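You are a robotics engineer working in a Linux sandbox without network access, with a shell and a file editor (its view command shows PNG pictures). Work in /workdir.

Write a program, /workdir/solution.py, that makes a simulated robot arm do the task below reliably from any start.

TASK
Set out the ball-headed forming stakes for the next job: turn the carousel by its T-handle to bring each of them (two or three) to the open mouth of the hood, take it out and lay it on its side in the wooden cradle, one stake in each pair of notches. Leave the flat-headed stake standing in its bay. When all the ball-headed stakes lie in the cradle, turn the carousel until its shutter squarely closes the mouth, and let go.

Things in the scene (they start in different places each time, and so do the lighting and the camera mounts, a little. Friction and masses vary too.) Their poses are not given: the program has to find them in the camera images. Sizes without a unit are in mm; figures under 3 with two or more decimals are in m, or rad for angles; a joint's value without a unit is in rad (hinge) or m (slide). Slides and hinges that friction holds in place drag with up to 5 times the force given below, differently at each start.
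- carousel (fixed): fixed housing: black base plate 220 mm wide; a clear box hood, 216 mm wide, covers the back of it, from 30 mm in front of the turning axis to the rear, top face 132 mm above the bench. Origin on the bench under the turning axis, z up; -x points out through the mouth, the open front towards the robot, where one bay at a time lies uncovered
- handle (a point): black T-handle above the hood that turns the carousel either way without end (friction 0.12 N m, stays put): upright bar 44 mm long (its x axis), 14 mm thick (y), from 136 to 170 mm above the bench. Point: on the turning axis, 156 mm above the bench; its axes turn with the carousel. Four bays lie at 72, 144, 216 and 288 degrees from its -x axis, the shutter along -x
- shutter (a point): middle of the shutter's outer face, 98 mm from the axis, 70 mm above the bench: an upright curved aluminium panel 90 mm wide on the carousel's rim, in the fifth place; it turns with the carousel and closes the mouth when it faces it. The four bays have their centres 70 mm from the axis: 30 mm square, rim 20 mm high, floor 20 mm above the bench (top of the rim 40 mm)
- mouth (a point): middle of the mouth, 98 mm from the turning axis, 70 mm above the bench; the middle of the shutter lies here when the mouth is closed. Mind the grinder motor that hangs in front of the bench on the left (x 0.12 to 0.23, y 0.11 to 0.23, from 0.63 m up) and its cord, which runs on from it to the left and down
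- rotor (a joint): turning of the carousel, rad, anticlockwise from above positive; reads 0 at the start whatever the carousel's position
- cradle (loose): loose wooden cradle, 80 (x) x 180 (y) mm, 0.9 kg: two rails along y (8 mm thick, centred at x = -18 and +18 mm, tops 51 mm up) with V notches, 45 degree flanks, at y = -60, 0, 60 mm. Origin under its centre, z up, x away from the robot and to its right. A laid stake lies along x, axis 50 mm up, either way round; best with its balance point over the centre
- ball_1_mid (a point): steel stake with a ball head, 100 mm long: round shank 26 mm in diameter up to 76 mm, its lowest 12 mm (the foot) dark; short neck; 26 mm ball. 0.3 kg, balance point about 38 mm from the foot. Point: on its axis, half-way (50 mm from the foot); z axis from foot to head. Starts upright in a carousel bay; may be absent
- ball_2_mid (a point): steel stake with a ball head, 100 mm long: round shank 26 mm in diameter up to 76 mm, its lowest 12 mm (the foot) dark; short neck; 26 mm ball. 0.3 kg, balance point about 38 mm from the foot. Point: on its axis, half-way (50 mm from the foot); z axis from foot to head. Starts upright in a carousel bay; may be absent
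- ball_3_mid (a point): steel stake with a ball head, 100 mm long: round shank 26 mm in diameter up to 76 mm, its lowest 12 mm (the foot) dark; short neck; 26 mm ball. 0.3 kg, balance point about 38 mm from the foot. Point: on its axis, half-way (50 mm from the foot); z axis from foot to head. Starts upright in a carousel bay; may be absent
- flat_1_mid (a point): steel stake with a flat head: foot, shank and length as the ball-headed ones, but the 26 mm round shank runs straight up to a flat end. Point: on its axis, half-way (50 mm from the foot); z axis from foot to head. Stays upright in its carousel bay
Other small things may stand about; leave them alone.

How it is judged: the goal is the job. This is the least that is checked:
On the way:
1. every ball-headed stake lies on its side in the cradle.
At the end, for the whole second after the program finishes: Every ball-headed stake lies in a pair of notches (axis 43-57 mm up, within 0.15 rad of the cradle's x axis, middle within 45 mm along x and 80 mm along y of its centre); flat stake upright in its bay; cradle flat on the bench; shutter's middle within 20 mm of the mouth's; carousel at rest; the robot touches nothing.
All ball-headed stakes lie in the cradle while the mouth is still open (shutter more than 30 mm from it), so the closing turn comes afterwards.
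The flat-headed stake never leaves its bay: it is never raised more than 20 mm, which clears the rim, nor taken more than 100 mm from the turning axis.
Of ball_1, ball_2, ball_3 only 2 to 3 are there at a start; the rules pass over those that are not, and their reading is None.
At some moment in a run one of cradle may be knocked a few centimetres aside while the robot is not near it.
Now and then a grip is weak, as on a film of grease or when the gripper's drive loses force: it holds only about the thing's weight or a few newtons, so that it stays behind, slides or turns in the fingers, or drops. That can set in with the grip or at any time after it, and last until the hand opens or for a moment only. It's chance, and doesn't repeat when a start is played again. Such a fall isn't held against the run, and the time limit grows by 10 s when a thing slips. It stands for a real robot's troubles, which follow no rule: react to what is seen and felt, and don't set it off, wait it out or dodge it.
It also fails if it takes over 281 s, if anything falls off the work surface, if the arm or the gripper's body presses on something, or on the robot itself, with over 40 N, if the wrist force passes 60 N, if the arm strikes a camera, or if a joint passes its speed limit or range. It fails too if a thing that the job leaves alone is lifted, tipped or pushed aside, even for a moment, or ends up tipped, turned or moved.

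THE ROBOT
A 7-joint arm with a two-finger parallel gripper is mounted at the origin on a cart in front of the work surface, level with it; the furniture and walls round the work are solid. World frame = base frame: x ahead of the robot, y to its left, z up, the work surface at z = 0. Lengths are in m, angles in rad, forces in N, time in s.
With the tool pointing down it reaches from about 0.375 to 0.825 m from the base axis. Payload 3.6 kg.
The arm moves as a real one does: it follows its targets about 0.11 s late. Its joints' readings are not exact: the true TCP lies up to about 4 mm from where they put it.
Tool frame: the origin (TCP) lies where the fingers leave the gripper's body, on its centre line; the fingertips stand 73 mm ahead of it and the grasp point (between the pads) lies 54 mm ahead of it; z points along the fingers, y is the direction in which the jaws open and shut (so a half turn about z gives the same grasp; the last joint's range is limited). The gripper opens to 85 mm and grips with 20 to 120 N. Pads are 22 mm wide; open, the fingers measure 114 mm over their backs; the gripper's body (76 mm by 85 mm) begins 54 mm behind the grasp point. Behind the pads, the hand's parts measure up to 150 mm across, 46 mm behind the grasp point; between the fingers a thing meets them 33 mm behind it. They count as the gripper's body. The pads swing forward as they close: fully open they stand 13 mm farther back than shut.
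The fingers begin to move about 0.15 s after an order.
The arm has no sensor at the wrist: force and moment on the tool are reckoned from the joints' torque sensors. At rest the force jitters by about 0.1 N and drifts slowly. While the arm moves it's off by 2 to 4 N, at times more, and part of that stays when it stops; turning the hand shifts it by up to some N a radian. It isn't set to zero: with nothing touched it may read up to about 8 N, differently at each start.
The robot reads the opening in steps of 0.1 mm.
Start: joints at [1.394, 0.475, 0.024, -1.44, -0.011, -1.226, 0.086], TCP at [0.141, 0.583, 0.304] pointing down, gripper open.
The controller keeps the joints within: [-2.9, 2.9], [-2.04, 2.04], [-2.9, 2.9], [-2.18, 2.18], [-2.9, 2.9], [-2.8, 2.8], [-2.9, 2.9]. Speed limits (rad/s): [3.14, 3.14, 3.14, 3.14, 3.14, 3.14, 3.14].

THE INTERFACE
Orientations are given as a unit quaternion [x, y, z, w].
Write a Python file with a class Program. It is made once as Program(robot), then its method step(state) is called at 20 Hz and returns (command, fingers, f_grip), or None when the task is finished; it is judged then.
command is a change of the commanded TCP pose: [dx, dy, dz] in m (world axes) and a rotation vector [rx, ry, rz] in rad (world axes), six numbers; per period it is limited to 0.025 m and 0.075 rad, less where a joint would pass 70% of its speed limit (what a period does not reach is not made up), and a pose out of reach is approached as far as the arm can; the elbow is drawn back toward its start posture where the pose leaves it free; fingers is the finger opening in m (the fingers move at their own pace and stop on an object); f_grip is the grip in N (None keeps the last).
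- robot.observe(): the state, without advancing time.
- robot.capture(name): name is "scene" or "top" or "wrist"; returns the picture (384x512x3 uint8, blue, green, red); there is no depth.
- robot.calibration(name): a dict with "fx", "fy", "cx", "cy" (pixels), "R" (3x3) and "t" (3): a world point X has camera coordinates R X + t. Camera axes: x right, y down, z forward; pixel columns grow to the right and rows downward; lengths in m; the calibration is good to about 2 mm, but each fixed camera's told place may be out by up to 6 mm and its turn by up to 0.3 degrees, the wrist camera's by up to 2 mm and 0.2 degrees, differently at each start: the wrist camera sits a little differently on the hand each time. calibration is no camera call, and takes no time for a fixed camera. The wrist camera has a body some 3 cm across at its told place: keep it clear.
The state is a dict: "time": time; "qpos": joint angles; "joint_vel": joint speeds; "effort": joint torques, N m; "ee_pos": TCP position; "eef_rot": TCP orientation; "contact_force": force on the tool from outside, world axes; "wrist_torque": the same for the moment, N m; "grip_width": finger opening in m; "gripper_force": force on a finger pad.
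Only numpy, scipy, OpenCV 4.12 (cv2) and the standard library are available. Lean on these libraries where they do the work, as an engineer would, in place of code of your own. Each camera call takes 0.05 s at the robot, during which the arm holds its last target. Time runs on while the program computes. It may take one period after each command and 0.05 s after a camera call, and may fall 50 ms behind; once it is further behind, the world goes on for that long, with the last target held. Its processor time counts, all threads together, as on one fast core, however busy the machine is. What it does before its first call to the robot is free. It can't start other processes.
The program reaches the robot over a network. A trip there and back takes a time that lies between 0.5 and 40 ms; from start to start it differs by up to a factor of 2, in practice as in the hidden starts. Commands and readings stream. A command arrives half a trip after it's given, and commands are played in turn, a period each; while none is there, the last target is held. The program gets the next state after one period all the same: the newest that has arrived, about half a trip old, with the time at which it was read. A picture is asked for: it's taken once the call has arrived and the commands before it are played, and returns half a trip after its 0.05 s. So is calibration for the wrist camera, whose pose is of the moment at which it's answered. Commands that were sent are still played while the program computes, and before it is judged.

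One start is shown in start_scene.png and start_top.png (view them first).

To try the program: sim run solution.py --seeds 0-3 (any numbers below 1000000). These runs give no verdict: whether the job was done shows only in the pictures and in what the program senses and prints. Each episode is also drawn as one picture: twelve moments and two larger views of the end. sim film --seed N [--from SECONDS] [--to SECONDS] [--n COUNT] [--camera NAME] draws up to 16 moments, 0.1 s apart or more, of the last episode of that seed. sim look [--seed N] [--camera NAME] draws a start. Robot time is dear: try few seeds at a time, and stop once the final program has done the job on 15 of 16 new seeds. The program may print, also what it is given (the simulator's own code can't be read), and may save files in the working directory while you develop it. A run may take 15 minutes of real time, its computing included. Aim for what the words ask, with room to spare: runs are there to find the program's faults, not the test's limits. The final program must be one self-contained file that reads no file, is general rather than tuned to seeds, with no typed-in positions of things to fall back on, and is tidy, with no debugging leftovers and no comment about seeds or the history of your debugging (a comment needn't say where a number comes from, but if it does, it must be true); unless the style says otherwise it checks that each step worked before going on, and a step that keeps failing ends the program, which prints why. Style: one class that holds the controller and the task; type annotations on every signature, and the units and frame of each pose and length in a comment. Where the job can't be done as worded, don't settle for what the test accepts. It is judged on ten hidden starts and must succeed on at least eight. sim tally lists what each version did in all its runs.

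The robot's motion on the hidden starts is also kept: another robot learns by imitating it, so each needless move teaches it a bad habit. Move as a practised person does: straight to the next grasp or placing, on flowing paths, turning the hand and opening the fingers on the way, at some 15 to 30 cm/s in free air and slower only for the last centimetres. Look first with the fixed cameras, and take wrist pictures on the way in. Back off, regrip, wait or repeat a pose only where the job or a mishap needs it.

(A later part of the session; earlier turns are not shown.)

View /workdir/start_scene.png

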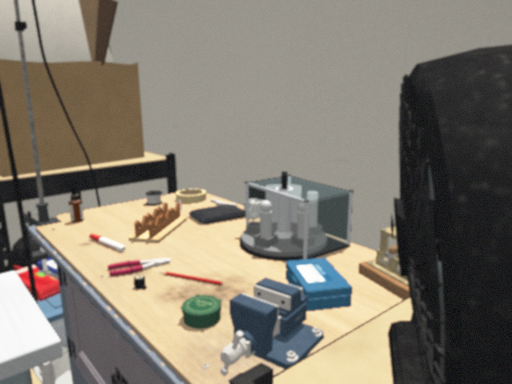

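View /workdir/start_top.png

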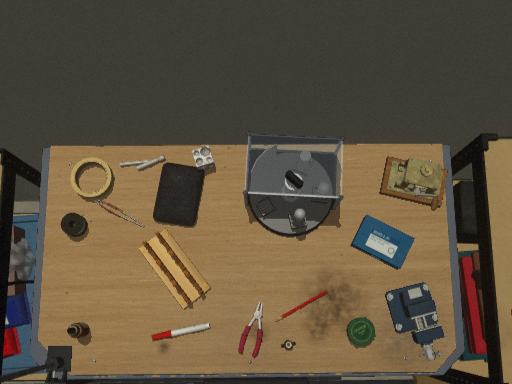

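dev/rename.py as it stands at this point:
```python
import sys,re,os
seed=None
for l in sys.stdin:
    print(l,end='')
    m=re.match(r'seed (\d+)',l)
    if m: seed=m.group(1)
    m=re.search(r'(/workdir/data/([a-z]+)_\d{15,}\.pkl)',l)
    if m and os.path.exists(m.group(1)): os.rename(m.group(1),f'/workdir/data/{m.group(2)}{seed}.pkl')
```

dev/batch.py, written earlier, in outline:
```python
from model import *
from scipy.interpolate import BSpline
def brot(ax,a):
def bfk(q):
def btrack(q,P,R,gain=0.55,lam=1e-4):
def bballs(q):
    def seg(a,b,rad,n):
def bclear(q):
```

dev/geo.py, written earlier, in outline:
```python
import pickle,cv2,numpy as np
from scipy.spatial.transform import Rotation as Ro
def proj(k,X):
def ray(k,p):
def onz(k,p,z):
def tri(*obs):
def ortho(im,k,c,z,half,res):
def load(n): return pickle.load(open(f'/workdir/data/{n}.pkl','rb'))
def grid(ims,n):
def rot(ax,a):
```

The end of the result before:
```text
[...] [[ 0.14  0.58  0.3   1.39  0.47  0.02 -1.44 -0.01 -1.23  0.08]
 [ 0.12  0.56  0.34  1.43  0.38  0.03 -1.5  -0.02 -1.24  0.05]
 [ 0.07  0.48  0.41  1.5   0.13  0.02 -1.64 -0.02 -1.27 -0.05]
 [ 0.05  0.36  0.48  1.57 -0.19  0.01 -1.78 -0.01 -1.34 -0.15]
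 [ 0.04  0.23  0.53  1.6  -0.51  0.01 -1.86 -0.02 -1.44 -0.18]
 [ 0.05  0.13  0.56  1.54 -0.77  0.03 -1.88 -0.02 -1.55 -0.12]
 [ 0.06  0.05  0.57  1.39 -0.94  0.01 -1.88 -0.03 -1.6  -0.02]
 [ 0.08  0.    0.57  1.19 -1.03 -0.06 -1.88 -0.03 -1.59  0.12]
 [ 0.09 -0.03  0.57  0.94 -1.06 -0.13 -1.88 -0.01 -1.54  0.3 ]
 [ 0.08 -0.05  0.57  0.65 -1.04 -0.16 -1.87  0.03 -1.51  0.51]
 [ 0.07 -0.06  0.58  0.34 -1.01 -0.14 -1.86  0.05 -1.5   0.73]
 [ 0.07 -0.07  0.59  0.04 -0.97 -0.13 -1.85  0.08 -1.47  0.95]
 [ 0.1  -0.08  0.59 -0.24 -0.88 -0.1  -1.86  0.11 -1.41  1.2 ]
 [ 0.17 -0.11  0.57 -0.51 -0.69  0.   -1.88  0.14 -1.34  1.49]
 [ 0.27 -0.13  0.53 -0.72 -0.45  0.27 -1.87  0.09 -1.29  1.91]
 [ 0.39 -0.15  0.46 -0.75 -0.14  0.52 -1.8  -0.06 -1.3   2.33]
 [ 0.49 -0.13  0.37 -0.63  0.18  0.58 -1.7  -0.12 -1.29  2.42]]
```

```bash
cd /workdir; cat > dev/base.py <<'E'
import numpy as np, cv2, pickle, os, time
from scipy.spatial.transform import Rotation as Ro
from scipy.interpolate import BSpline
DOWN=Ro.from_euler('x',np.pi)
def hand(yaw,tilt,flip=True):
    return Ro.from_euler('ZY',[yaw,-tilt])*DOWN*Ro.from_euler('z',np.pi*flip)
class Base:
    def __init__(s, robot):
        s.r=robot; s.g=None; s.log=[]; s.pics=[]; s.w=0.085; s.f=None
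    def to(s,pn,Rn):
        c=np.r_[pn-s.p,(Rn*s.R.inv()).as_rotvec()];s.p,s.R=np.array(pn),Rn
        return c
    def go(s,p,R,T):
        p0,R0=s.p.copy(),s.R; rv=(R*R0.inv()).as_rotvec(); n=int(T*20)
        for i in range(1,n+1):
            u=i/n;u=u*u*(3-2*u)
            yield s.to(p0+(np.array(p)-p0)*u,Ro.from_rotvec(rv*u)*R0)
    def wait(s,T):
        for i in range(int(T*20)): yield np.zeros(6)
    def snap(s,*cams):
        s.pics.append({'st':s.st,**{c:(s.r.capture(c),s.r.calibration(c)) for c in cams}})
    def transit(s):
        C=np.array([[0.141, 0.583, 0.304, 1.335, 0.0, 0.0], [0.045, 0.493, 0.436, 1.601, 0.076, -0.061], [0.017, 0.086, 0.612, 2.21, 0.472, 0.131], [0.126, -0.07, 0.542, 0.296, 0.873, -0.532], [-0.007, -0.048, 0.638, -1.706, -0.319, -1.099], [0.392, -0.185, 0.494, -2.842, -0.236, -0.02], [0.5, -0.12, 0.36, -2.4, 0.0, 0.0]])
        u=np.linspace(0,1,131)[1:];a=0.12;v=np.where(u<a,u*u/(2*a),u-a/2)/(1-a/2)
        v=np.r_[v[:-5],np.interp(np.sin(np.linspace(0,np.pi/2,9)[1:]),[0,1],[v[-6],1])]
        for w in BSpline(np.r_[[0]*3,np.linspace(0,1,5),[1]*3],C,3)(v):
            yield s.to(w[:3],Ro.from_rotvec([w[4],w[5],0])*Ro.from_euler('z',w[3])*DOWN)
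    def step(s, st):
        s.st=st
        if s.g is None:
            s.p=st['ee_pos'].copy();s.R=Ro.from_quat(st['eef_rot']);s.g=s.run()
        c=next(s.g,None)
        s.log.append((st,s.p.copy(),s.R.as_quat()))
        if c is None or np.linalg.norm(st['contact_force'])>40:
            f=f'/workdir/data/{s.name}_{time.time_ns()}.pkl'
            pickle.dump((s.log,s.pics),open(f,'wb'));print(f,st['time'],st['qpos'],st['contact_force'])
            return None
        return c,s.w,s.f
E
cat dev/base.py - > dev/p4.py <<'E'
class Program(Base):
    name='look'
    def run(s):
        s.snap('top','scene')
        yield from s.transit(); yield from s.wait(0.4); s.snap('top','scene','wrist')
        yield from s.go([0.6,-0.1,0.33],hand(0.7,0.1),1.0); yield from s.wait(0.4); s.snap('top','scene','wrist')
        yield from s.go([0.65,-0.09,0.27],hand(0.7,0.0),1.0); yield from s.wait(0.4); s.snap('top','scene','wrist')
        s.w=0.045
        yield from s.go([0.5,-0.15,0.25],hand(0.6,0.5),1.5); yield from s.wait(0.4); s.snap('top','scene','wrist')
        yield from s.go([0.47,-0.16,0.17],hand(0.6,0.7),1.5); yield from s.wait(0.4); s.snap('top','scene','wrist')
        s.w=0.026
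        yield from s.go([0.55,-0.05,0.3],hand(2.4,0.0),2.2); yield from s.wait(0.4); s.snap('top','scene','wrist')
        yield from s.go([0.57,0.05,0.25],hand(4.3,0.0),2.2)
        yield from s.go([0.55,0.07,0.17],hand(5.43,-0.55),2.0); yield from s.wait(0.4); s.snap('top','scene','wrist')
E
sim run dev/p4.py --seeds 0 | python3 dev/rename.py
cat > dev/v11.py <<'E'
from batch import *
log,pics=load('look0')
Q=np.array([l[0]['qpos'] for l in log]);t=np.array([l[0]['time'] for l in log]);P=np.array([l[1] for l in log]);R=Ro.from_quat([l[2] for l in log]).as_matrix()
S=btrack(Q[:1],P[None],R[None])[0]
np.set_printoptions(precision=2)
for i in range(3,len(Q),10): print(round(t[i],1),Q[i],(Q[i]-S[i-3]),bclear(Q[i:i+1])[0,:2].round(3),log[i][0]['contact_force'].round(1),np.linalg.norm(log[i][0]['ee_pos']-P[i-3]).round(3))
for c in('top','scene','wrist'): cv2.imwrite(f'pics/m{c}.png',grid([p[c][0] for p in pics[1:]],3))
E
python3 dev/v11.py
```

```text
seed 0: stopped at 16.62 s: the arm or the gripper's body pressed on something with over 40 N (arm forearm on flex_shaft_grinder_c0) (16.62 s)
  peaks (forces smoothed over 0.04 s; joint_speed as a share of its limit): {'wrist_N': 1.82, 'joint_speed': 0.44}
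seed 0 drawn, picture: /workdir/pics/film_16_0.png
1 run
Traceback (most recent call last):
  File "/workdir/dev/v11.py", line 2, in <module>
    log,pics=load('look0')
             ~~~~^^^^^^^^^
  File "/workdir/dev/geo.py", line 20, in load
    def load(n): return pickle.load(open(f'/workdir/data/{n}.pkl','rb'))
                                    ~~~~^^^^^^^^^^^^^^^^^^^^^^^^^^^^^^^
FileNotFoundError: [Errno 2] No such file or directory: '/workdir/data/look0.pkl'
```

```bash
cd /workdir; cat > dev/off.py <<'E'
from batch import *
import sys,importlib
class Fake:
    def capture(s,c): return None
    def calibration(s,c): return None
def offline(mod):
    P=importlib.import_module(mod).Program(Fake());p,R,_,_=fk(Q0);P.p=p;P.R=Ro.from_matrix(R);P.st={}
    ps=[];Rs=[]
    for c in P.run(): ps.append(P.p.copy());Rs.append(P.R.as_matrix())
    return btrack(Q0[None],np.array(ps)[None],np.array(Rs)[None])[0]
if __name__=='__main__':
    S=offline(sys.argv[1]);np.set_printoptions(precision=3)
    for i in range(0,len(S),8): print(i/20,S[i].round(2),bclear(S[i:i+1])[0,:2],fk(S[i])[3][4],fk(S[i])[0])
E
python3 dev/off.py p4; sim film --seed 0 --from 7 --to 16.6 --n 12 --camera top
```

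View /workdir/pics/film_16_0.png

```text
0.0 [ 1.39  0.47  0.02 -1.44 -0.01 -1.23  0.08] [0.031 0.098] [0.029 0.223 0.682] [0.141 0.583 0.304]
0.4 [ 1.43  0.38  0.03 -1.5  -0.02 -1.24  0.05] [0.043 0.101] [0.016 0.184 0.7  ] [0.118 0.558 0.337]
0.8 [ 1.5   0.13  0.02 -1.64 -0.02 -1.27 -0.05] [0.063 0.121] [-0.005  0.067  0.732] [0.075 0.476 0.411]
1.2 [ 1.57 -0.19  0.01 -1.78 -0.01 -1.34 -0.16] [0.056 0.135] [-0.011 -0.092  0.728] [0.047 0.357 0.483]
1.6 [ 1.6  -0.51  0.01 -1.86 -0.02 -1.44 -0.18] [0.033 0.087] [-0.003 -0.237  0.675] [0.039 0.235 0.534]
2.0 [ 1.54 -0.77  0.03 -1.88 -0.02 -1.55 -0.12] [0.032 0.04 ] [-0.02  -0.337  0.601] [0.046 0.13  0.564]
2.4 [ 1.39 -0.94  0.01 -1.88 -0.03 -1.6  -0.02] [0.032 0.067] [-0.079 -0.386  0.537] [0.06  0.054 0.573]
2.8 [ 1.19 -1.03 -0.05 -1.88 -0.03 -1.59  0.12] [0.083 0.11 ] [-0.166 -0.387  0.495] [0.076 0.002 0.572]
3.2 [ 0.94 -1.06 -0.13 -1.88 -0.01 -1.54  0.3 ] [0.099 0.115] [-0.262 -0.341  0.481] [ 0.085 -0.03   0.569]
3.6 [ 0.65 -1.04 -0.16 -1.87  0.02 -1.51  0.51] [0.095 0.12 ] [-0.346 -0.249  0.488] [ 0.082 -0.048  0.573]
4.0 [ 0.34 -1.01 -0.14 -1.86  0.05 -1.5   0.73] [0.102 0.136] [-0.399 -0.129  0.5  ] [ 0.072 -0.057  0.583]
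4.4 [ 0.04 -0.97 -0.13 -1.85  0.08 -1.47  0.96] [0.123 0.132] [-0.408 -0.004  0.517] [ 0.072 -0.065  0.591]
4.8 [-0.24 -0.88 -0.1  -1.86  0.11 -1.41  1.2 ] [0.146 0.116] [-0.367  0.101  0.555] [ 0.099 -0.079  0.59 ]
5.2 [-0.5  -0.69  0.01 -1.88  0.14 -1.34  1.49] [0.087 0.104] [-0.268  0.16   0.624] [ 0.168 -0.105  0.57 ]
5.6 [-0.72 -0.45  0.27 -1.87  0.09 -1.29  1.91] [0.035 0.099] [-0.141  0.139  0.695] [ 0.271 -0.134  0.528]
6.0 [-0.75 -0.14  0.52 -1.8  -0.06 -1.3   2.33] [0.048 0.099] [-0.015  0.039  0.736] [ 0.386 -0.147  0.463]
6.4 [-0.63  0.16  0.58 -1.7  -0.13 -1.3   2.43] [0.034 0.081] [ 0.102 -0.05   0.725] [ 0.484 -0.128  0.379]
6.8 [-0.56  0.21  0.52 -1.68 -0.11 -1.28  2.38] [0.035 0.077] [ 0.122 -0.056  0.719] [ 0.5  -0.12  0.36]
7.2 [-0.5   0.24  0.46 -1.65 -0.1  -1.27  2.38] [0.032 0.073] [ 0.131 -0.054  0.716] [ 0.51  -0.118  0.357]
7.6 [-0.43  0.34  0.42 -1.56 -0.1  -1.23  2.42] [0.041 0.069] [ 0.174 -0.064  0.701] [ 0.565 -0.107  0.341]
8.0 [-0.38  0.4   0.38 -1.49 -0.08 -1.21  2.43] [0.045 0.065] [ 0.202 -0.065  0.689] [ 0.6  -0.1   0.33]
8.4 [-0.35  0.41  0.33 -1.48 -0.07 -1.21  2.42] [0.04  0.061] [ 0.203 -0.06   0.689] [ 0.6  -0.1   0.33]
8.8 [-0.29  0.47  0.29 -1.44 -0.09 -1.21  2.44] [0.039 0.056] [ 0.229 -0.056  0.677] [ 0.618 -0.096  0.309]
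9.2 [-0.23  0.56  0.26 -1.37 -0.14 -1.22  2.48] [0.036 0.048] [ 0.268 -0.051  0.654] [ 0.645 -0.091  0.276]
9.6 [-0.21  0.58  0.23 -1.35 -0.13 -1.22  2.47] [0.033 0.045] [ 0.276 -0.046  0.649] [ 0.65 -0.09  0.27]
10.0 [-0.2   0.56  0.2  -1.38 -0.1  -1.19  2.45] [0.029 0.044] [ 0.268 -0.044  0.655] [ 0.643 -0.093  0.269]
10.4 [-0.28  0.45  0.18 -1.58  0.05 -0.99  2.32] [0.035 0.054] [ 0.216 -0.051  0.683] [ 0.597 -0.111  0.263]
10.8 [-0.44  0.33  0.19 -1.79  0.31 -0.81  2.06] [0.041 0.069] [ 0.159 -0.062  0.706] [ 0.539 -0.134  0.255]
11.2 [-0.56  0.28  0.19 -1.9   0.53 -0.76  1.81] [0.047 0.08 ] [ 0.13  -0.068  0.714] [ 0.502 -0.149  0.25 ]
11.6 [-0.55  0.28  0.18 -1.9   0.54 -0.76  1.79] [0.046 0.08 ] [ 0.13  -0.067  0.714] [ 0.5  -0.15  0.25]
12.0 [-0.56  0.29  0.17 -1.91  0.59 -0.74  1.73] [0.05  0.081] [ 0.132 -0.07   0.713] [ 0.497 -0.151  0.242]
12.4 [-0.64  0.32  0.19 -1.97  0.75 -0.69  1.52] [0.067 0.088] [ 0.14  -0.09   0.708] [ 0.486 -0.155  0.214]
12.8 [-0.73  0.37  0.22 -2.03  0.93 -0.66  1.28] [0.092 0.094] [ 0.15  -0.118  0.698] [ 0.475 -0.158  0.184]
13.2 [-0.77  0.4   0.23 -2.05  1.01 -0.66  1.16] [0.106 0.096] [ 0.155 -0.134  0.692] [ 0.47 -0.16  0.17]
13.6 [-0.76  0.4   0.21 -2.05  1.02 -0.66  1.15] [0.105 0.096] [ 0.156 -0.132  0.692] [ 0.47 -0.16  0.17]
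14.0 [-0.7   0.39  0.2  -2.    0.89 -0.71  1.17] [0.092 0.093] [ 0.159 -0.118  0.695] [ 0.477 -0.15   0.181]
14.4 [-0.57  0.36  0.2  -1.9   0.61 -0.81  1.17] [0.067 0.084] [ 0.162 -0.091  0.7  ] [ 0.494 -0.127  0.209]
14.8 [-0.44  0.35  0.23 -1.79  0.31 -0.96  1.1 ] [0.044 0.07 ] [ 0.169 -0.066  0.702] [ 0.515 -0.098  0.244]
15.2 [-0.31  0.35  0.26 -1.69  0.06 -1.09  0.97] [0.026 0.054] [ 0.178 -0.044  0.701] [ 0.535 -0.07   0.276]
15.6 [-0.22  0.35  0.27 -1.64 -0.08 -1.15  0.85] [0.014 0.042] [ 0.182 -0.028  0.701] [ 0.548 -0.053  0.297]
16.0 [-0.18  0.36  0.24 -1.63 -0.09 -1.16  0.82] [0.008 0.036] [ 0.183 -0.022  0.701] [ 0.55 -0.05  0.3 ]
16.4 [-0.16  0.36  0.21 -1.63 -0.08 -1.16  0.77] [0.005 0.033] [ 0.184 -0.018  0.7  ] [ 0.55  -0.048  0.299]
16.8 [-0.15  0.37  0.24 -1.64 -0.1  -1.14  0.51] [0.004 0.032] [ 0.189 -0.017  0.699] [ 0.554 -0.032  0.291]
17.2 [-0.15  0.38  0.3  -1.66 -0.12 -1.12  0.1 ] [0.004 0.032] [ 0.198 -0.017  0.695] [ 0.559 -0.007  0.278]
17.6 [-0.15  0.4   0.36 -1.68 -0.16 -1.1  -0.33] [0.005 0.032] [ 0.209 -0.017  0.69 ] [0.564 0.02  0.265]
18.0 [-0.13  0.42  0.4  -1.68 -0.18 -1.08 -0.68] [0.003 0.03 ] [ 0.219 -0.015  0.685] [0.568 0.041 0.254]
18.4 [-0.1   0.43  0.38 -1.68 -0.17 -1.07 -0.83] [-0.002  0.026] [ 0.223 -0.009  0.683] [0.57 0.05 0.25]
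18.8 [-0.12  0.44  0.37 -1.68 -0.11 -1.06 -1.  ] [0.001 0.028] [ 0.226 -0.012  0.682] [0.568 0.052 0.242]
19.2 [-0.2   0.47  0.43 -1.67  0.01 -1.06 -1.37] [0.02  0.042] [ 0.243 -0.034  0.672] [0.563 0.057 0.222]
19.6 [-0.29  0.55  0.5  -1.65  0.1  -1.14 -1.76] [0.047 0.057] [ 0.273 -0.063  0.65 ] [0.557 0.063 0.198]
20.0 [-0.33  0.63  0.54 -1.6   0.13 -1.23 -2.06] [0.073 0.062] [ 0.303 -0.082  0.624] [0.552 0.068 0.178]
20.4 [-0.31  0.67  0.53 -1.57  0.15 -1.28 -2.19] [0.08  0.061] [ 0.316 -0.083  0.613] [0.55 0.07 0.17]
20.8 [-0.28  0.66  0.48 -1.56  0.17 -1.28 -2.21] [0.072 0.057] [ 0.315 -0.074  0.615] [0.55 0.07 0.17]
picture: /workdir/pics/part_1_0.png
```

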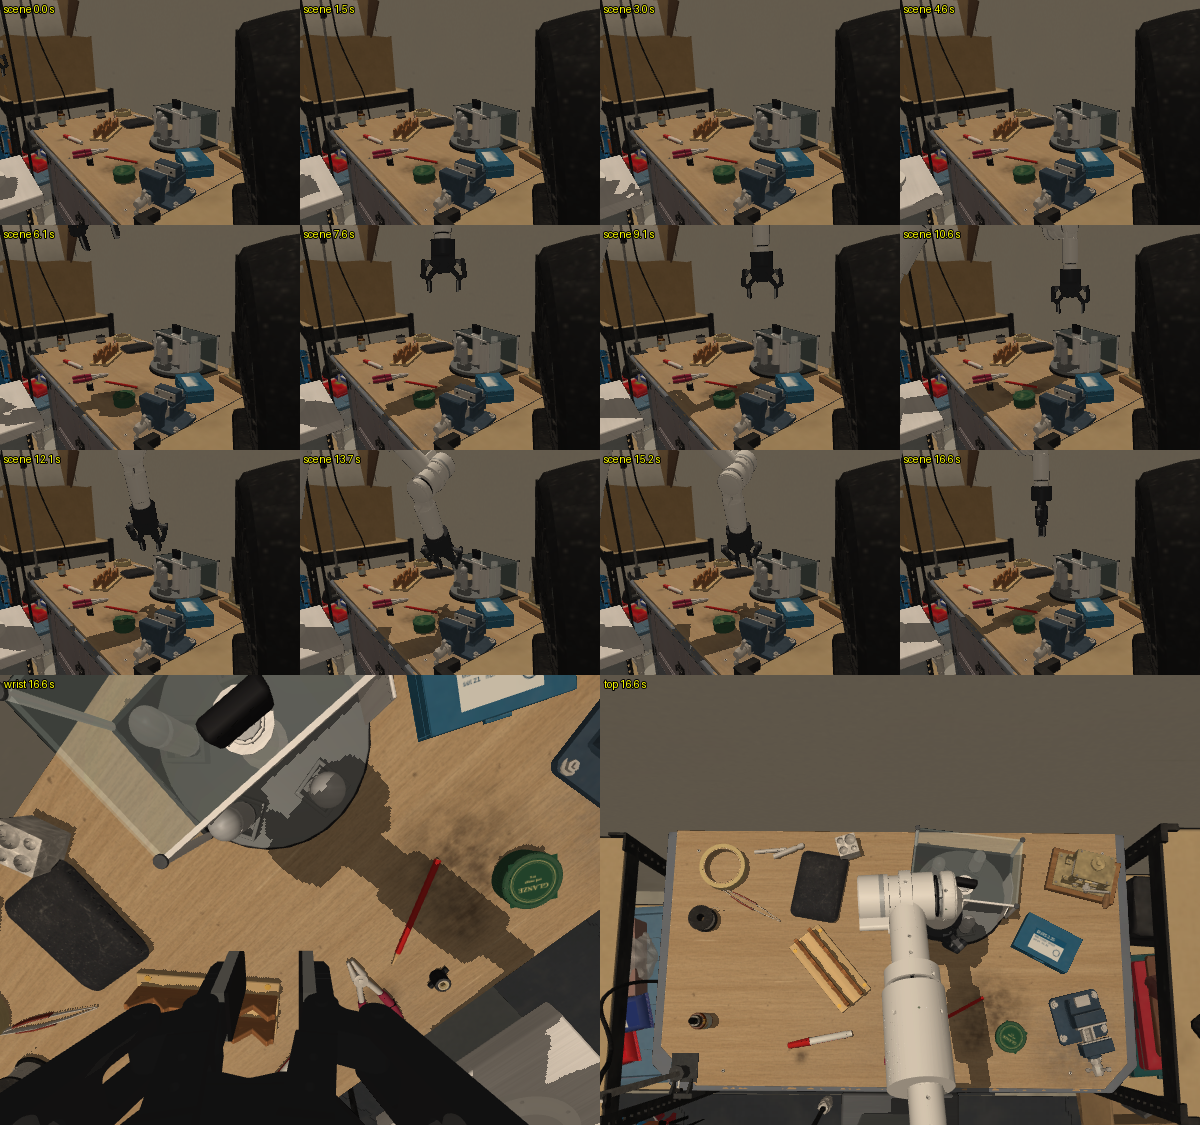

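View /workdir/pics/part_1_0.png

```bash
cd /workdir; sim film --seed 0 --from 12 --to 16.6 --n 4 --camera scene;sim film --seed 0 --from 8 --to 15 --n 6 --camera wrist; sim film --seed 0 --from 2 --to 6 --n 6 --camera wrist
```

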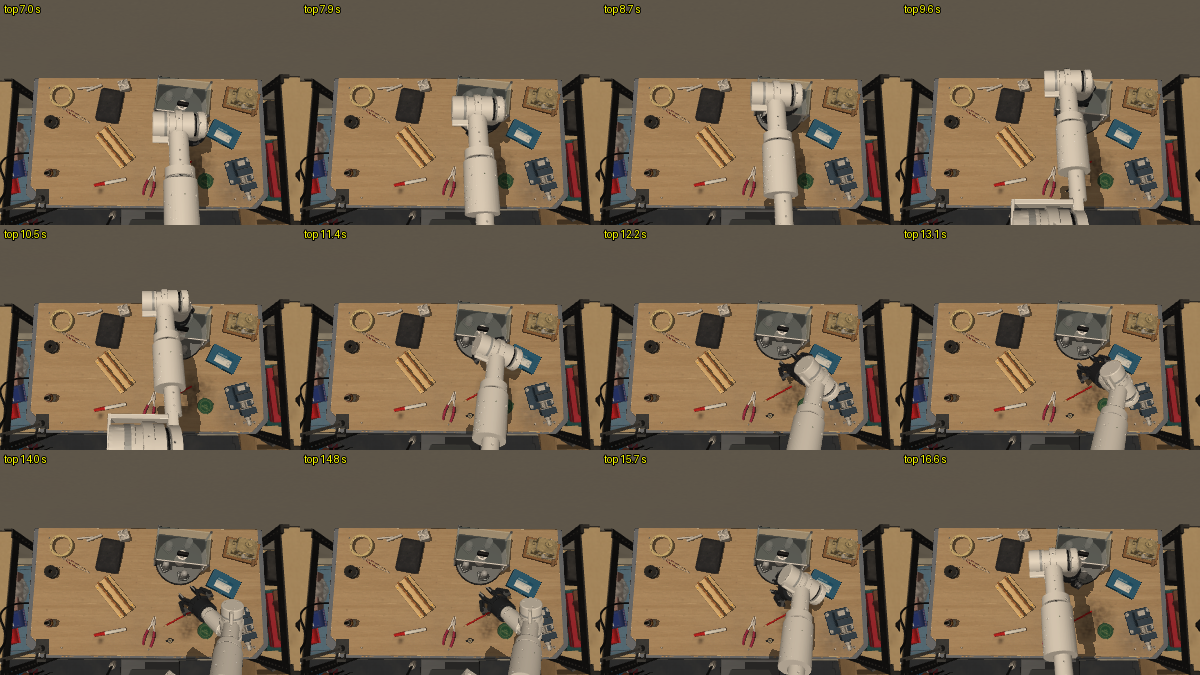

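```text
picture: /workdir/pics/part_2_0.png
picture: /workdir/pics/part_3_0.png
picture: /workdir/pics/part_4_0.png
```

```bash
cd /workdir; sim film --seed 0 --from 9.7 --to 10.5 --n 2 --camera top; ls pics
```

View /workdir/pics/part_5_0.png

View /workdir/pics/part_2_0.png

View /workdir/pics/part_3_0.png

```text
picture: /workdir/pics/part_5_0.png
film_14_0.png
film_15_0.png
film_16_0.png
look_1.png
look_2.png
m.png
ma.png
mb.png
mc.png
part_0_0.png
part_1_0.png
part_2_0.png
part_3_0.png
part_4_0.png
part_5_0.png
```

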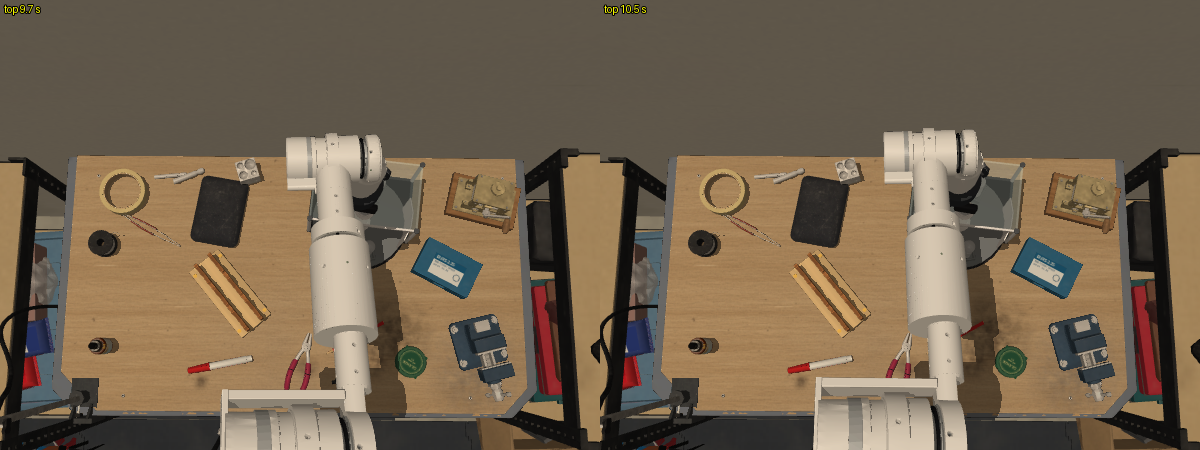

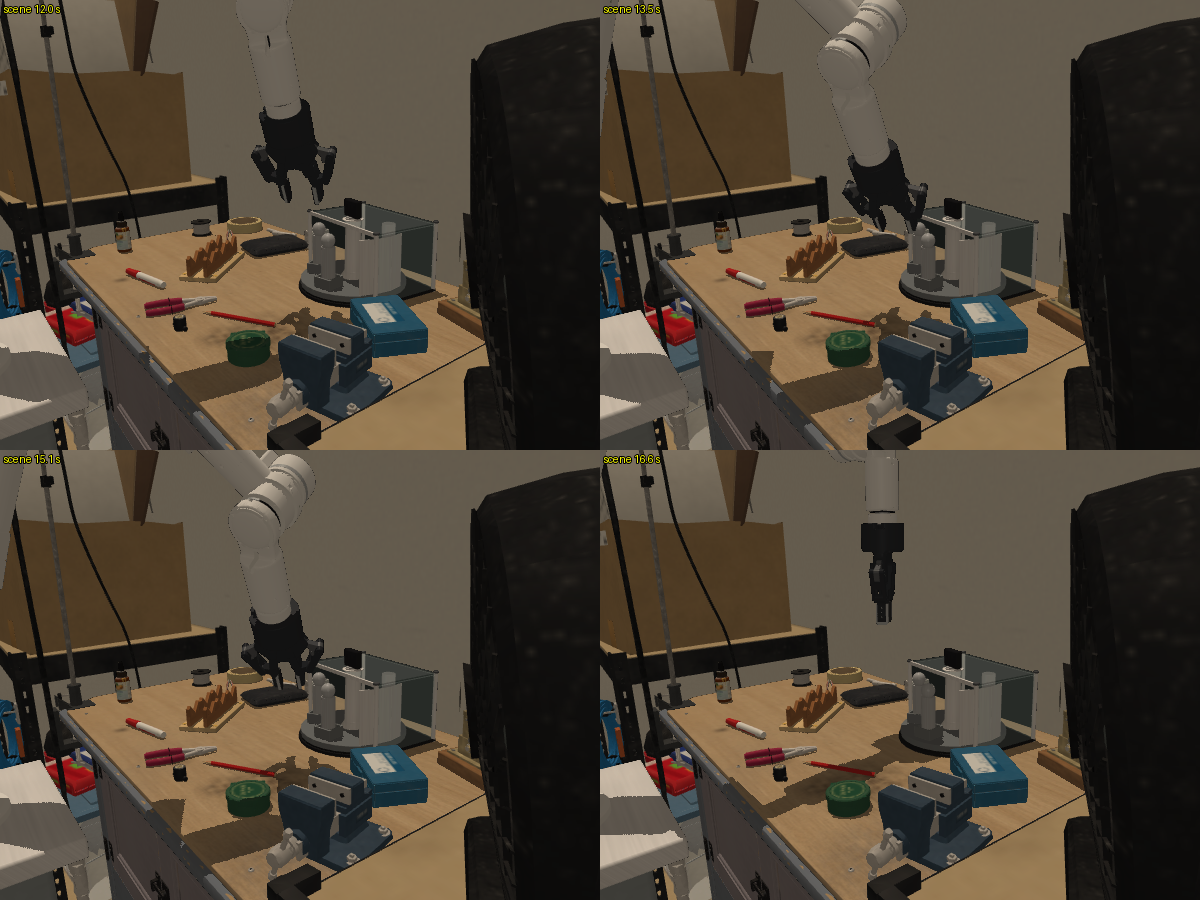

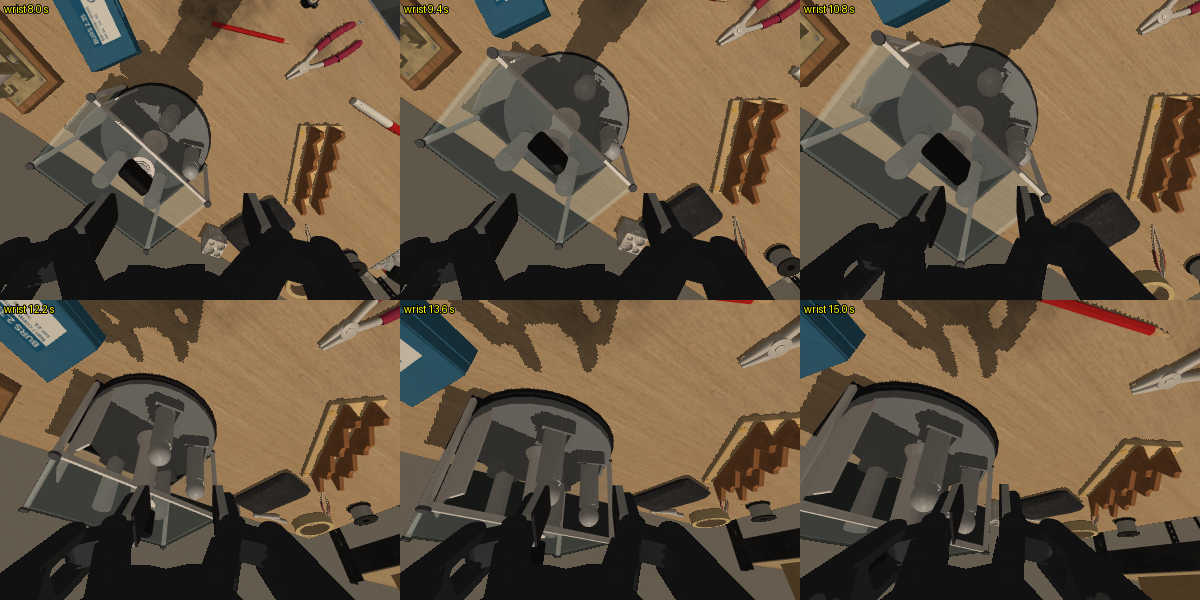

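```bash
cd /workdir; cat > dev/v12.py <<'E'
from geo import *
ims=[]
for s in (0,4,6,11):
    d=load(f'probe{s}');im,k=d['top']
    p=proj(k,[0.66,-0.09,0.1])[0].astype(int)
    ims.append(cv2.resize(im[p[1]-62:p[1]+58,p[0]-60:p[0]+60],None,fx=6,fy=6,interpolation=cv2.INTER_NEAREST))
cv2.imwrite('pics/ma.png',grid(ims,2))
ims=[]
for s in range(12):
    d=load(f'probe{s}');im,k=d['top']
    o=ortho(im,k,(0.48,0.16),0.045,0.14,0.001).astype(np.float32)+4
    f=np.log(o[...,2]/o[...,1]); g=np.log(o[...,1])
    ims.append(np.hstack([np.clip(f*300,0,255),np.clip((g-3)*100,0,255)]).astype(np.uint8))
cv2.imwrite('pics/mb.png',grid(ims,3))
E
python3 dev/v12.py
```

View /workdir/pics/ma.png

View /workdir/pics/mb.png

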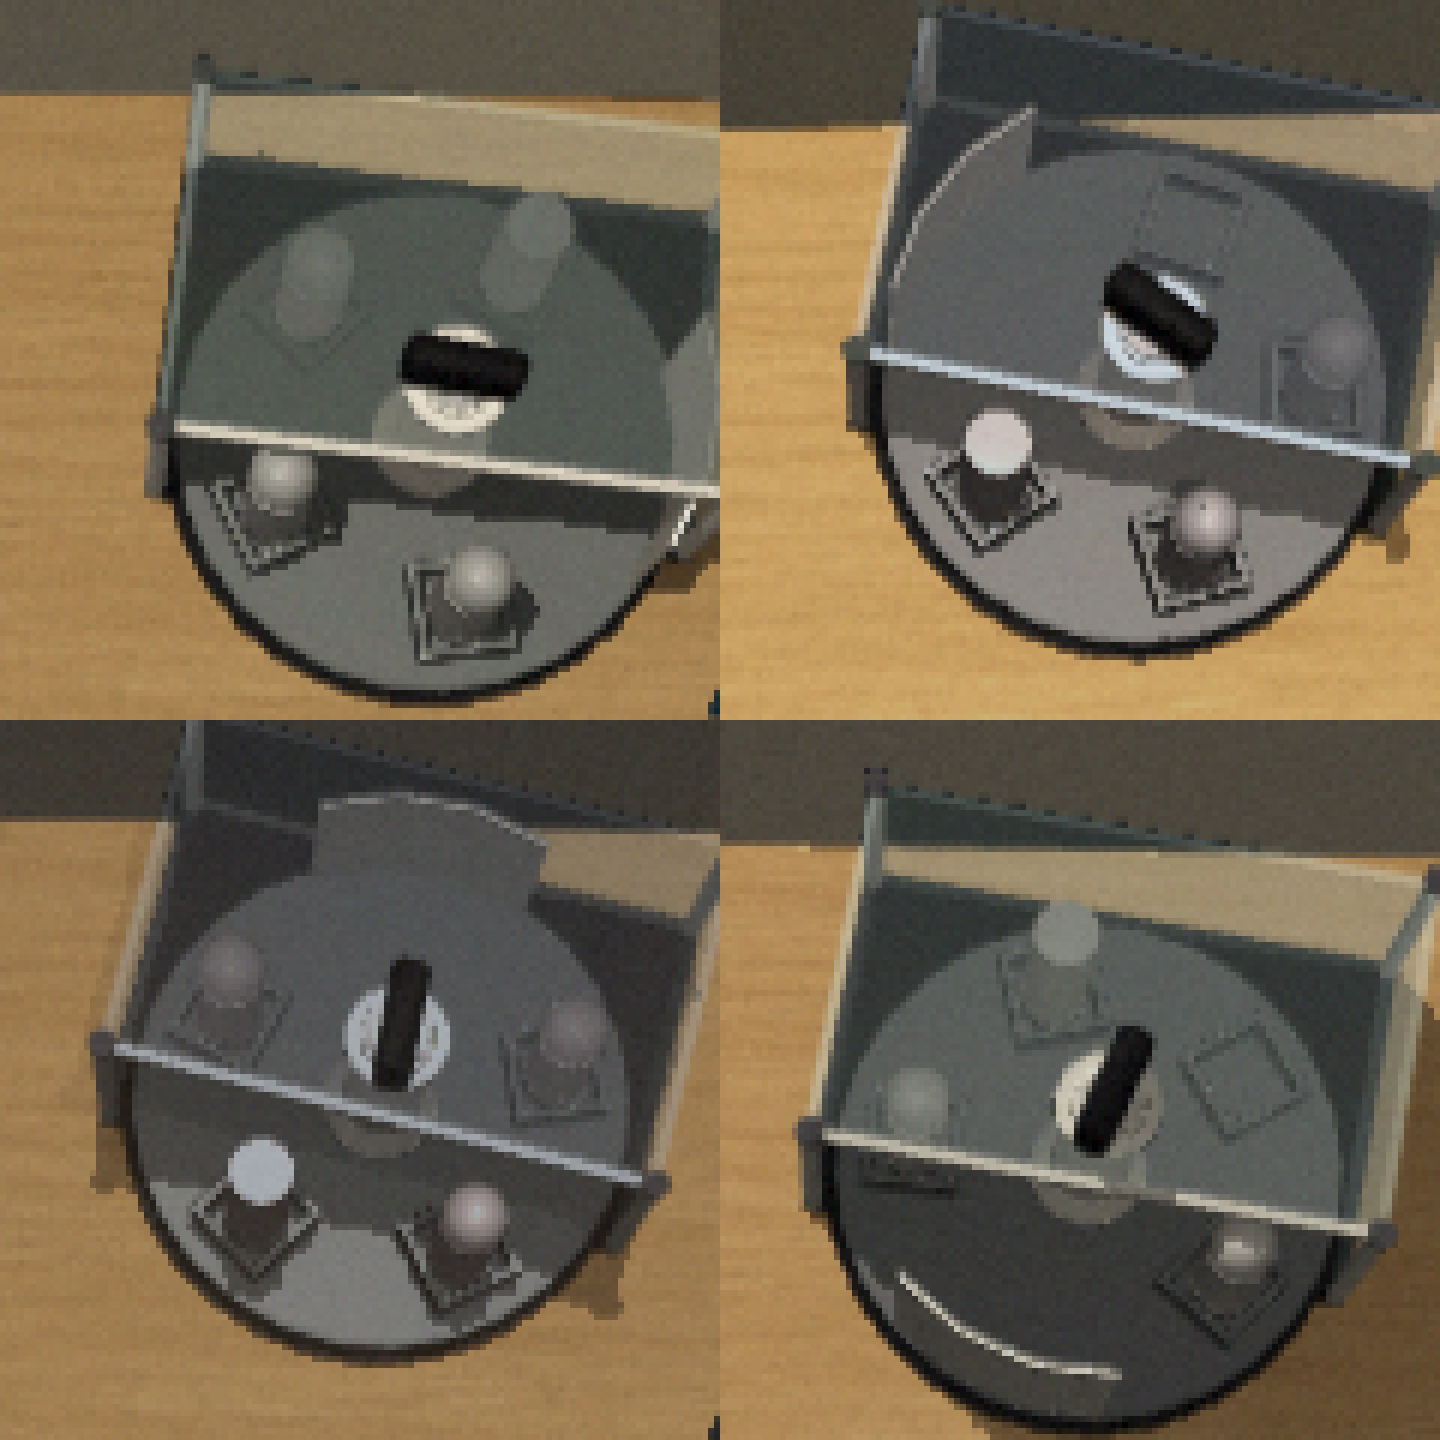

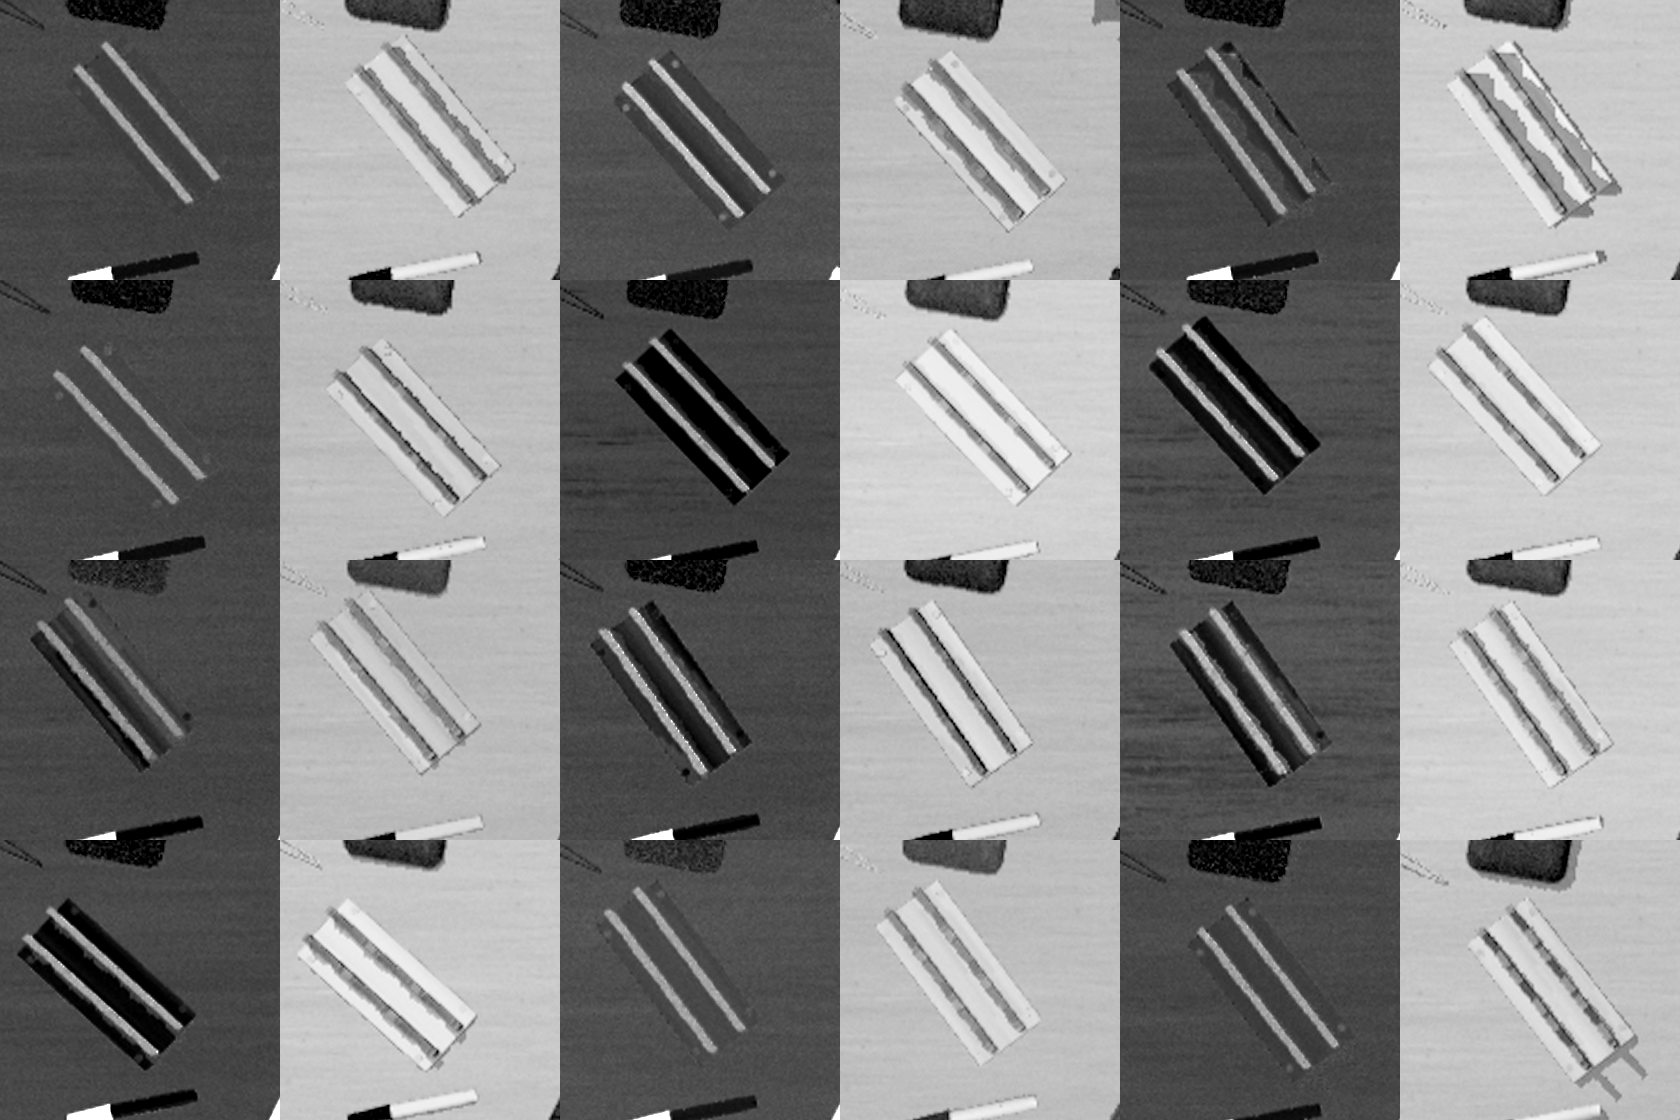

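```bash
cd /workdir; cat > dev/per.py <<'E'
from geo import *
import time
def sample(F,k,X):
    C=X@k['R'].T.astype(np.float32)+k['t'].astype(np.float32)
    return cv2.remap(F,(k['fx']*C[...,0]/C[...,2]+k['cx']).astype(np.float32),(k['fy']*C[...,1]/C[...,2]+k['cy']).astype(np.float32),cv2.INTER_LINEAR,borderMode=cv2.BORDER_REPLICATE)
def placed(poses,pts):
    c,s=np.cos(poses[:,2:3]),np.sin(poses[:,2:3])
    return np.stack([poses[:,:1]+c*pts[:,0]-s*pts[:,1],poses[:,1:2]+s*pts[:,0]+c*pts[:,1],0*c+pts[:,2]],-1).astype(np.float32)
def mesh(*a): return np.stack(np.meshgrid(*a,indexing='ij'),-1).reshape(-1,len(a))
def search(score,c,span,step,rounds=3):
    c=np.array(c,float);step=np.array(step,float);span=np.array(span,float)
    for r in range(rounds+1):
        P=c+mesh(*[np.arange(-round(a/b),round(a/b)+1)*b for a,b in zip(span,step)])
        S=np.concatenate([score(P[i:i+5000]) for i in range(0,len(P),5000)]);c=P[S.argmax()];span=np.minimum(span,step);step=step/2
    return c,S.max()
def contrast(F,k,a,b): return lambda P:sample(F,k,placed(P,a)).mean(1)-sample(F,k,placed(P,b)).mean(1)
def arc(r,a0,a1,z,n): a=np.linspace(a0,a1,n);return np.c_[-r*np.cos(a),r*np.sin(a),np.full(n,z)]
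def top(im,k):
    L=np.log(im.astype(np.float32)+6);G=L.mean(2);wood=np.clip(L[...,2]-L[...,0],0,.6);red=np.clip(L[...,2]-L[...,1],0,.7)
    inn=np.vstack([arc(.1,-1.4,1.4,.01,12),arc(.06,-3,3,.05,10)])
    c,s=search(contrast(cv2.GaussianBlur(wood,(0,0),1.5),k,arc(.122,-1.4,1.4,0,12),inn),[.55,0,0],[.25,.4,0],[.01,.01,1],2)
    a=mesh(np.linspace(-.019,.019,9),[-.004,.004],[.165]);b=np.vstack([mesh(np.linspace(-.019,.019,9),[-.012,.012],[.16]),mesh([-.027,.027],[-.004,0,.004],[.16])])
    h,s2=search(contrast(G,k,b,a),c,[.015,.015,1.6],[.003,.003,.15])
    ys=np.linspace(-.1,.1,30)
    m,s3=search(lambda P:contrast(G,k,mesh([-.03],ys,[.132]),mesh([-.036,-.024],ys,[.132]))(P),[h[0],h[1],0],[.006,0,.7],[.002,1,.02])
    ys=np.linspace(-.08,.08,9)
    cr,s4=search(contrast(cv2.GaussianBlur(red,(0,0),2),k,mesh([-.018,.018],ys,[.04]),mesh([-.036,0,.036],ys[::2],[.04])),[.55,0,-.8],[.25,.4,1.5],[.012,.012,.2],1)
    ys=np.linspace(-.085,.085,18)
    cr,s4=search(contrast(red,k,mesh([-.018,.018],ys,[.04]),np.vstack([mesh([-.028,-.008,.008,.028],ys[::2],[.04]),mesh([-.018,.018],[-.098,-.094,.094,.098],[.04])])),cr,[.012,.04,.1],[.003,.003,.03])
    return c,h,m,cr,(s,s2,s3,s4)
if __name__=='__main__':
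  np.set_printoptions(precision=3)
  for s in range(12):
    d=load(f'probe{s}');t=time.time();c,h,m,cr,sc=top(*d['top']);print(s,c[:2]-h[:2],h,(m[0]-h[0]).round(4),m[2].round(3),cr,np.array(sc),'rel',rot(2,-cr[2])[:2,:2]@(h[:2]-cr[:2]),round(time.time()-t,2))
E
OMP_NUM_THREADS=1 python3 dev/per.py
```

```text
0 [ 0.01  -0.005] [ 0.65 -0.12  1.35] 0.0028 -0.118 [ 0.498  0.154 -0.877] [0.5   1.816 0.896 0.327] rel [ 0.308 -0.058] 0.09
1 [0.005 0.002] [ 0.655 -0.087 -0.506] 0.0005 -0.015 [ 0.485  0.167 -0.848] [0.437 1.878 0.808 0.408] rel [ 0.303 -0.04 ] 0.09
2 [0.007 0.002] [ 0.68  -0.132 -0.825] 0.0032 -0.08 [ 0.491  0.174 -0.945] [0.452 1.786 0.82  0.326] rel [ 0.359 -0.026] 0.08
3 [ 0.007 -0.001] [ 0.66  -0.109  0.956] 0.0028 -0.078 [ 0.328  0.002 -1.867] [0.51  1.568 0.945 0.212] rel [0.009 0.35 ] 0.1
4 [ 0.012 -0.008] [ 0.668 -0.112  0.844] 0.0032 -0.235 [ 0.487  0.161 -0.815] [0.536 1.856 0.812 0.486] rel [ 0.323 -0.056] 0.09
5 [ 0.011 -0.009] [ 0.641 -0.129 -1.125] 0.0032 -0.24 [ 0.499  0.191 -0.834] [0.464 1.808 0.958 0.499] rel [ 0.332 -0.109] 0.09
6 [ 0.011 -0.006] [ 0.674 -0.099 -0.206] 0.002 -0.23 [ 0.327  0.003 -1.84 ] [0.546 1.267 0.758 0.224] rel [0.006 0.363] 0.08
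7 [ 0.013 -0.009] [ 0.672 -0.106 -1.05 ] 0.0042 -0.225 [ 0.491  0.192 -0.955] [0.542 1.758 1.247 0.401] rel [ 0.349 -0.024] 0.08
8 [ 0.009 -0.002] [ 0.666 -0.12  -0.412] 0.003 -0.062 [ 0.491  0.174 -0.959] [0.433 1.708 0.966 0.439] rel [ 0.342 -0.026] 0.08
9 [ 0.014 -0.006] [ 0.656 -0.134 -1.35 ] 0.0038 -0.12 [ 0.48   0.2   -0.734] [0.47  1.762 0.873 0.483] rel [ 0.355 -0.13 ] 0.09
10 [ 0.01  -0.006] [ 0.675 -0.127 -1.219] 0.003 -0.215 [ 0.492  0.187 -0.934] [0.443 1.68  0.854 0.296] rel [ 0.361 -0.039] 0.08
11 [ 0.01  -0.005] [ 0.647 -0.095 -0.45 ] 0.0045 -0.165 [ 0.328  0.003 -1.826] [0.538 1.761 0.743 0.204] rel [0.014 0.334] 0.09
```

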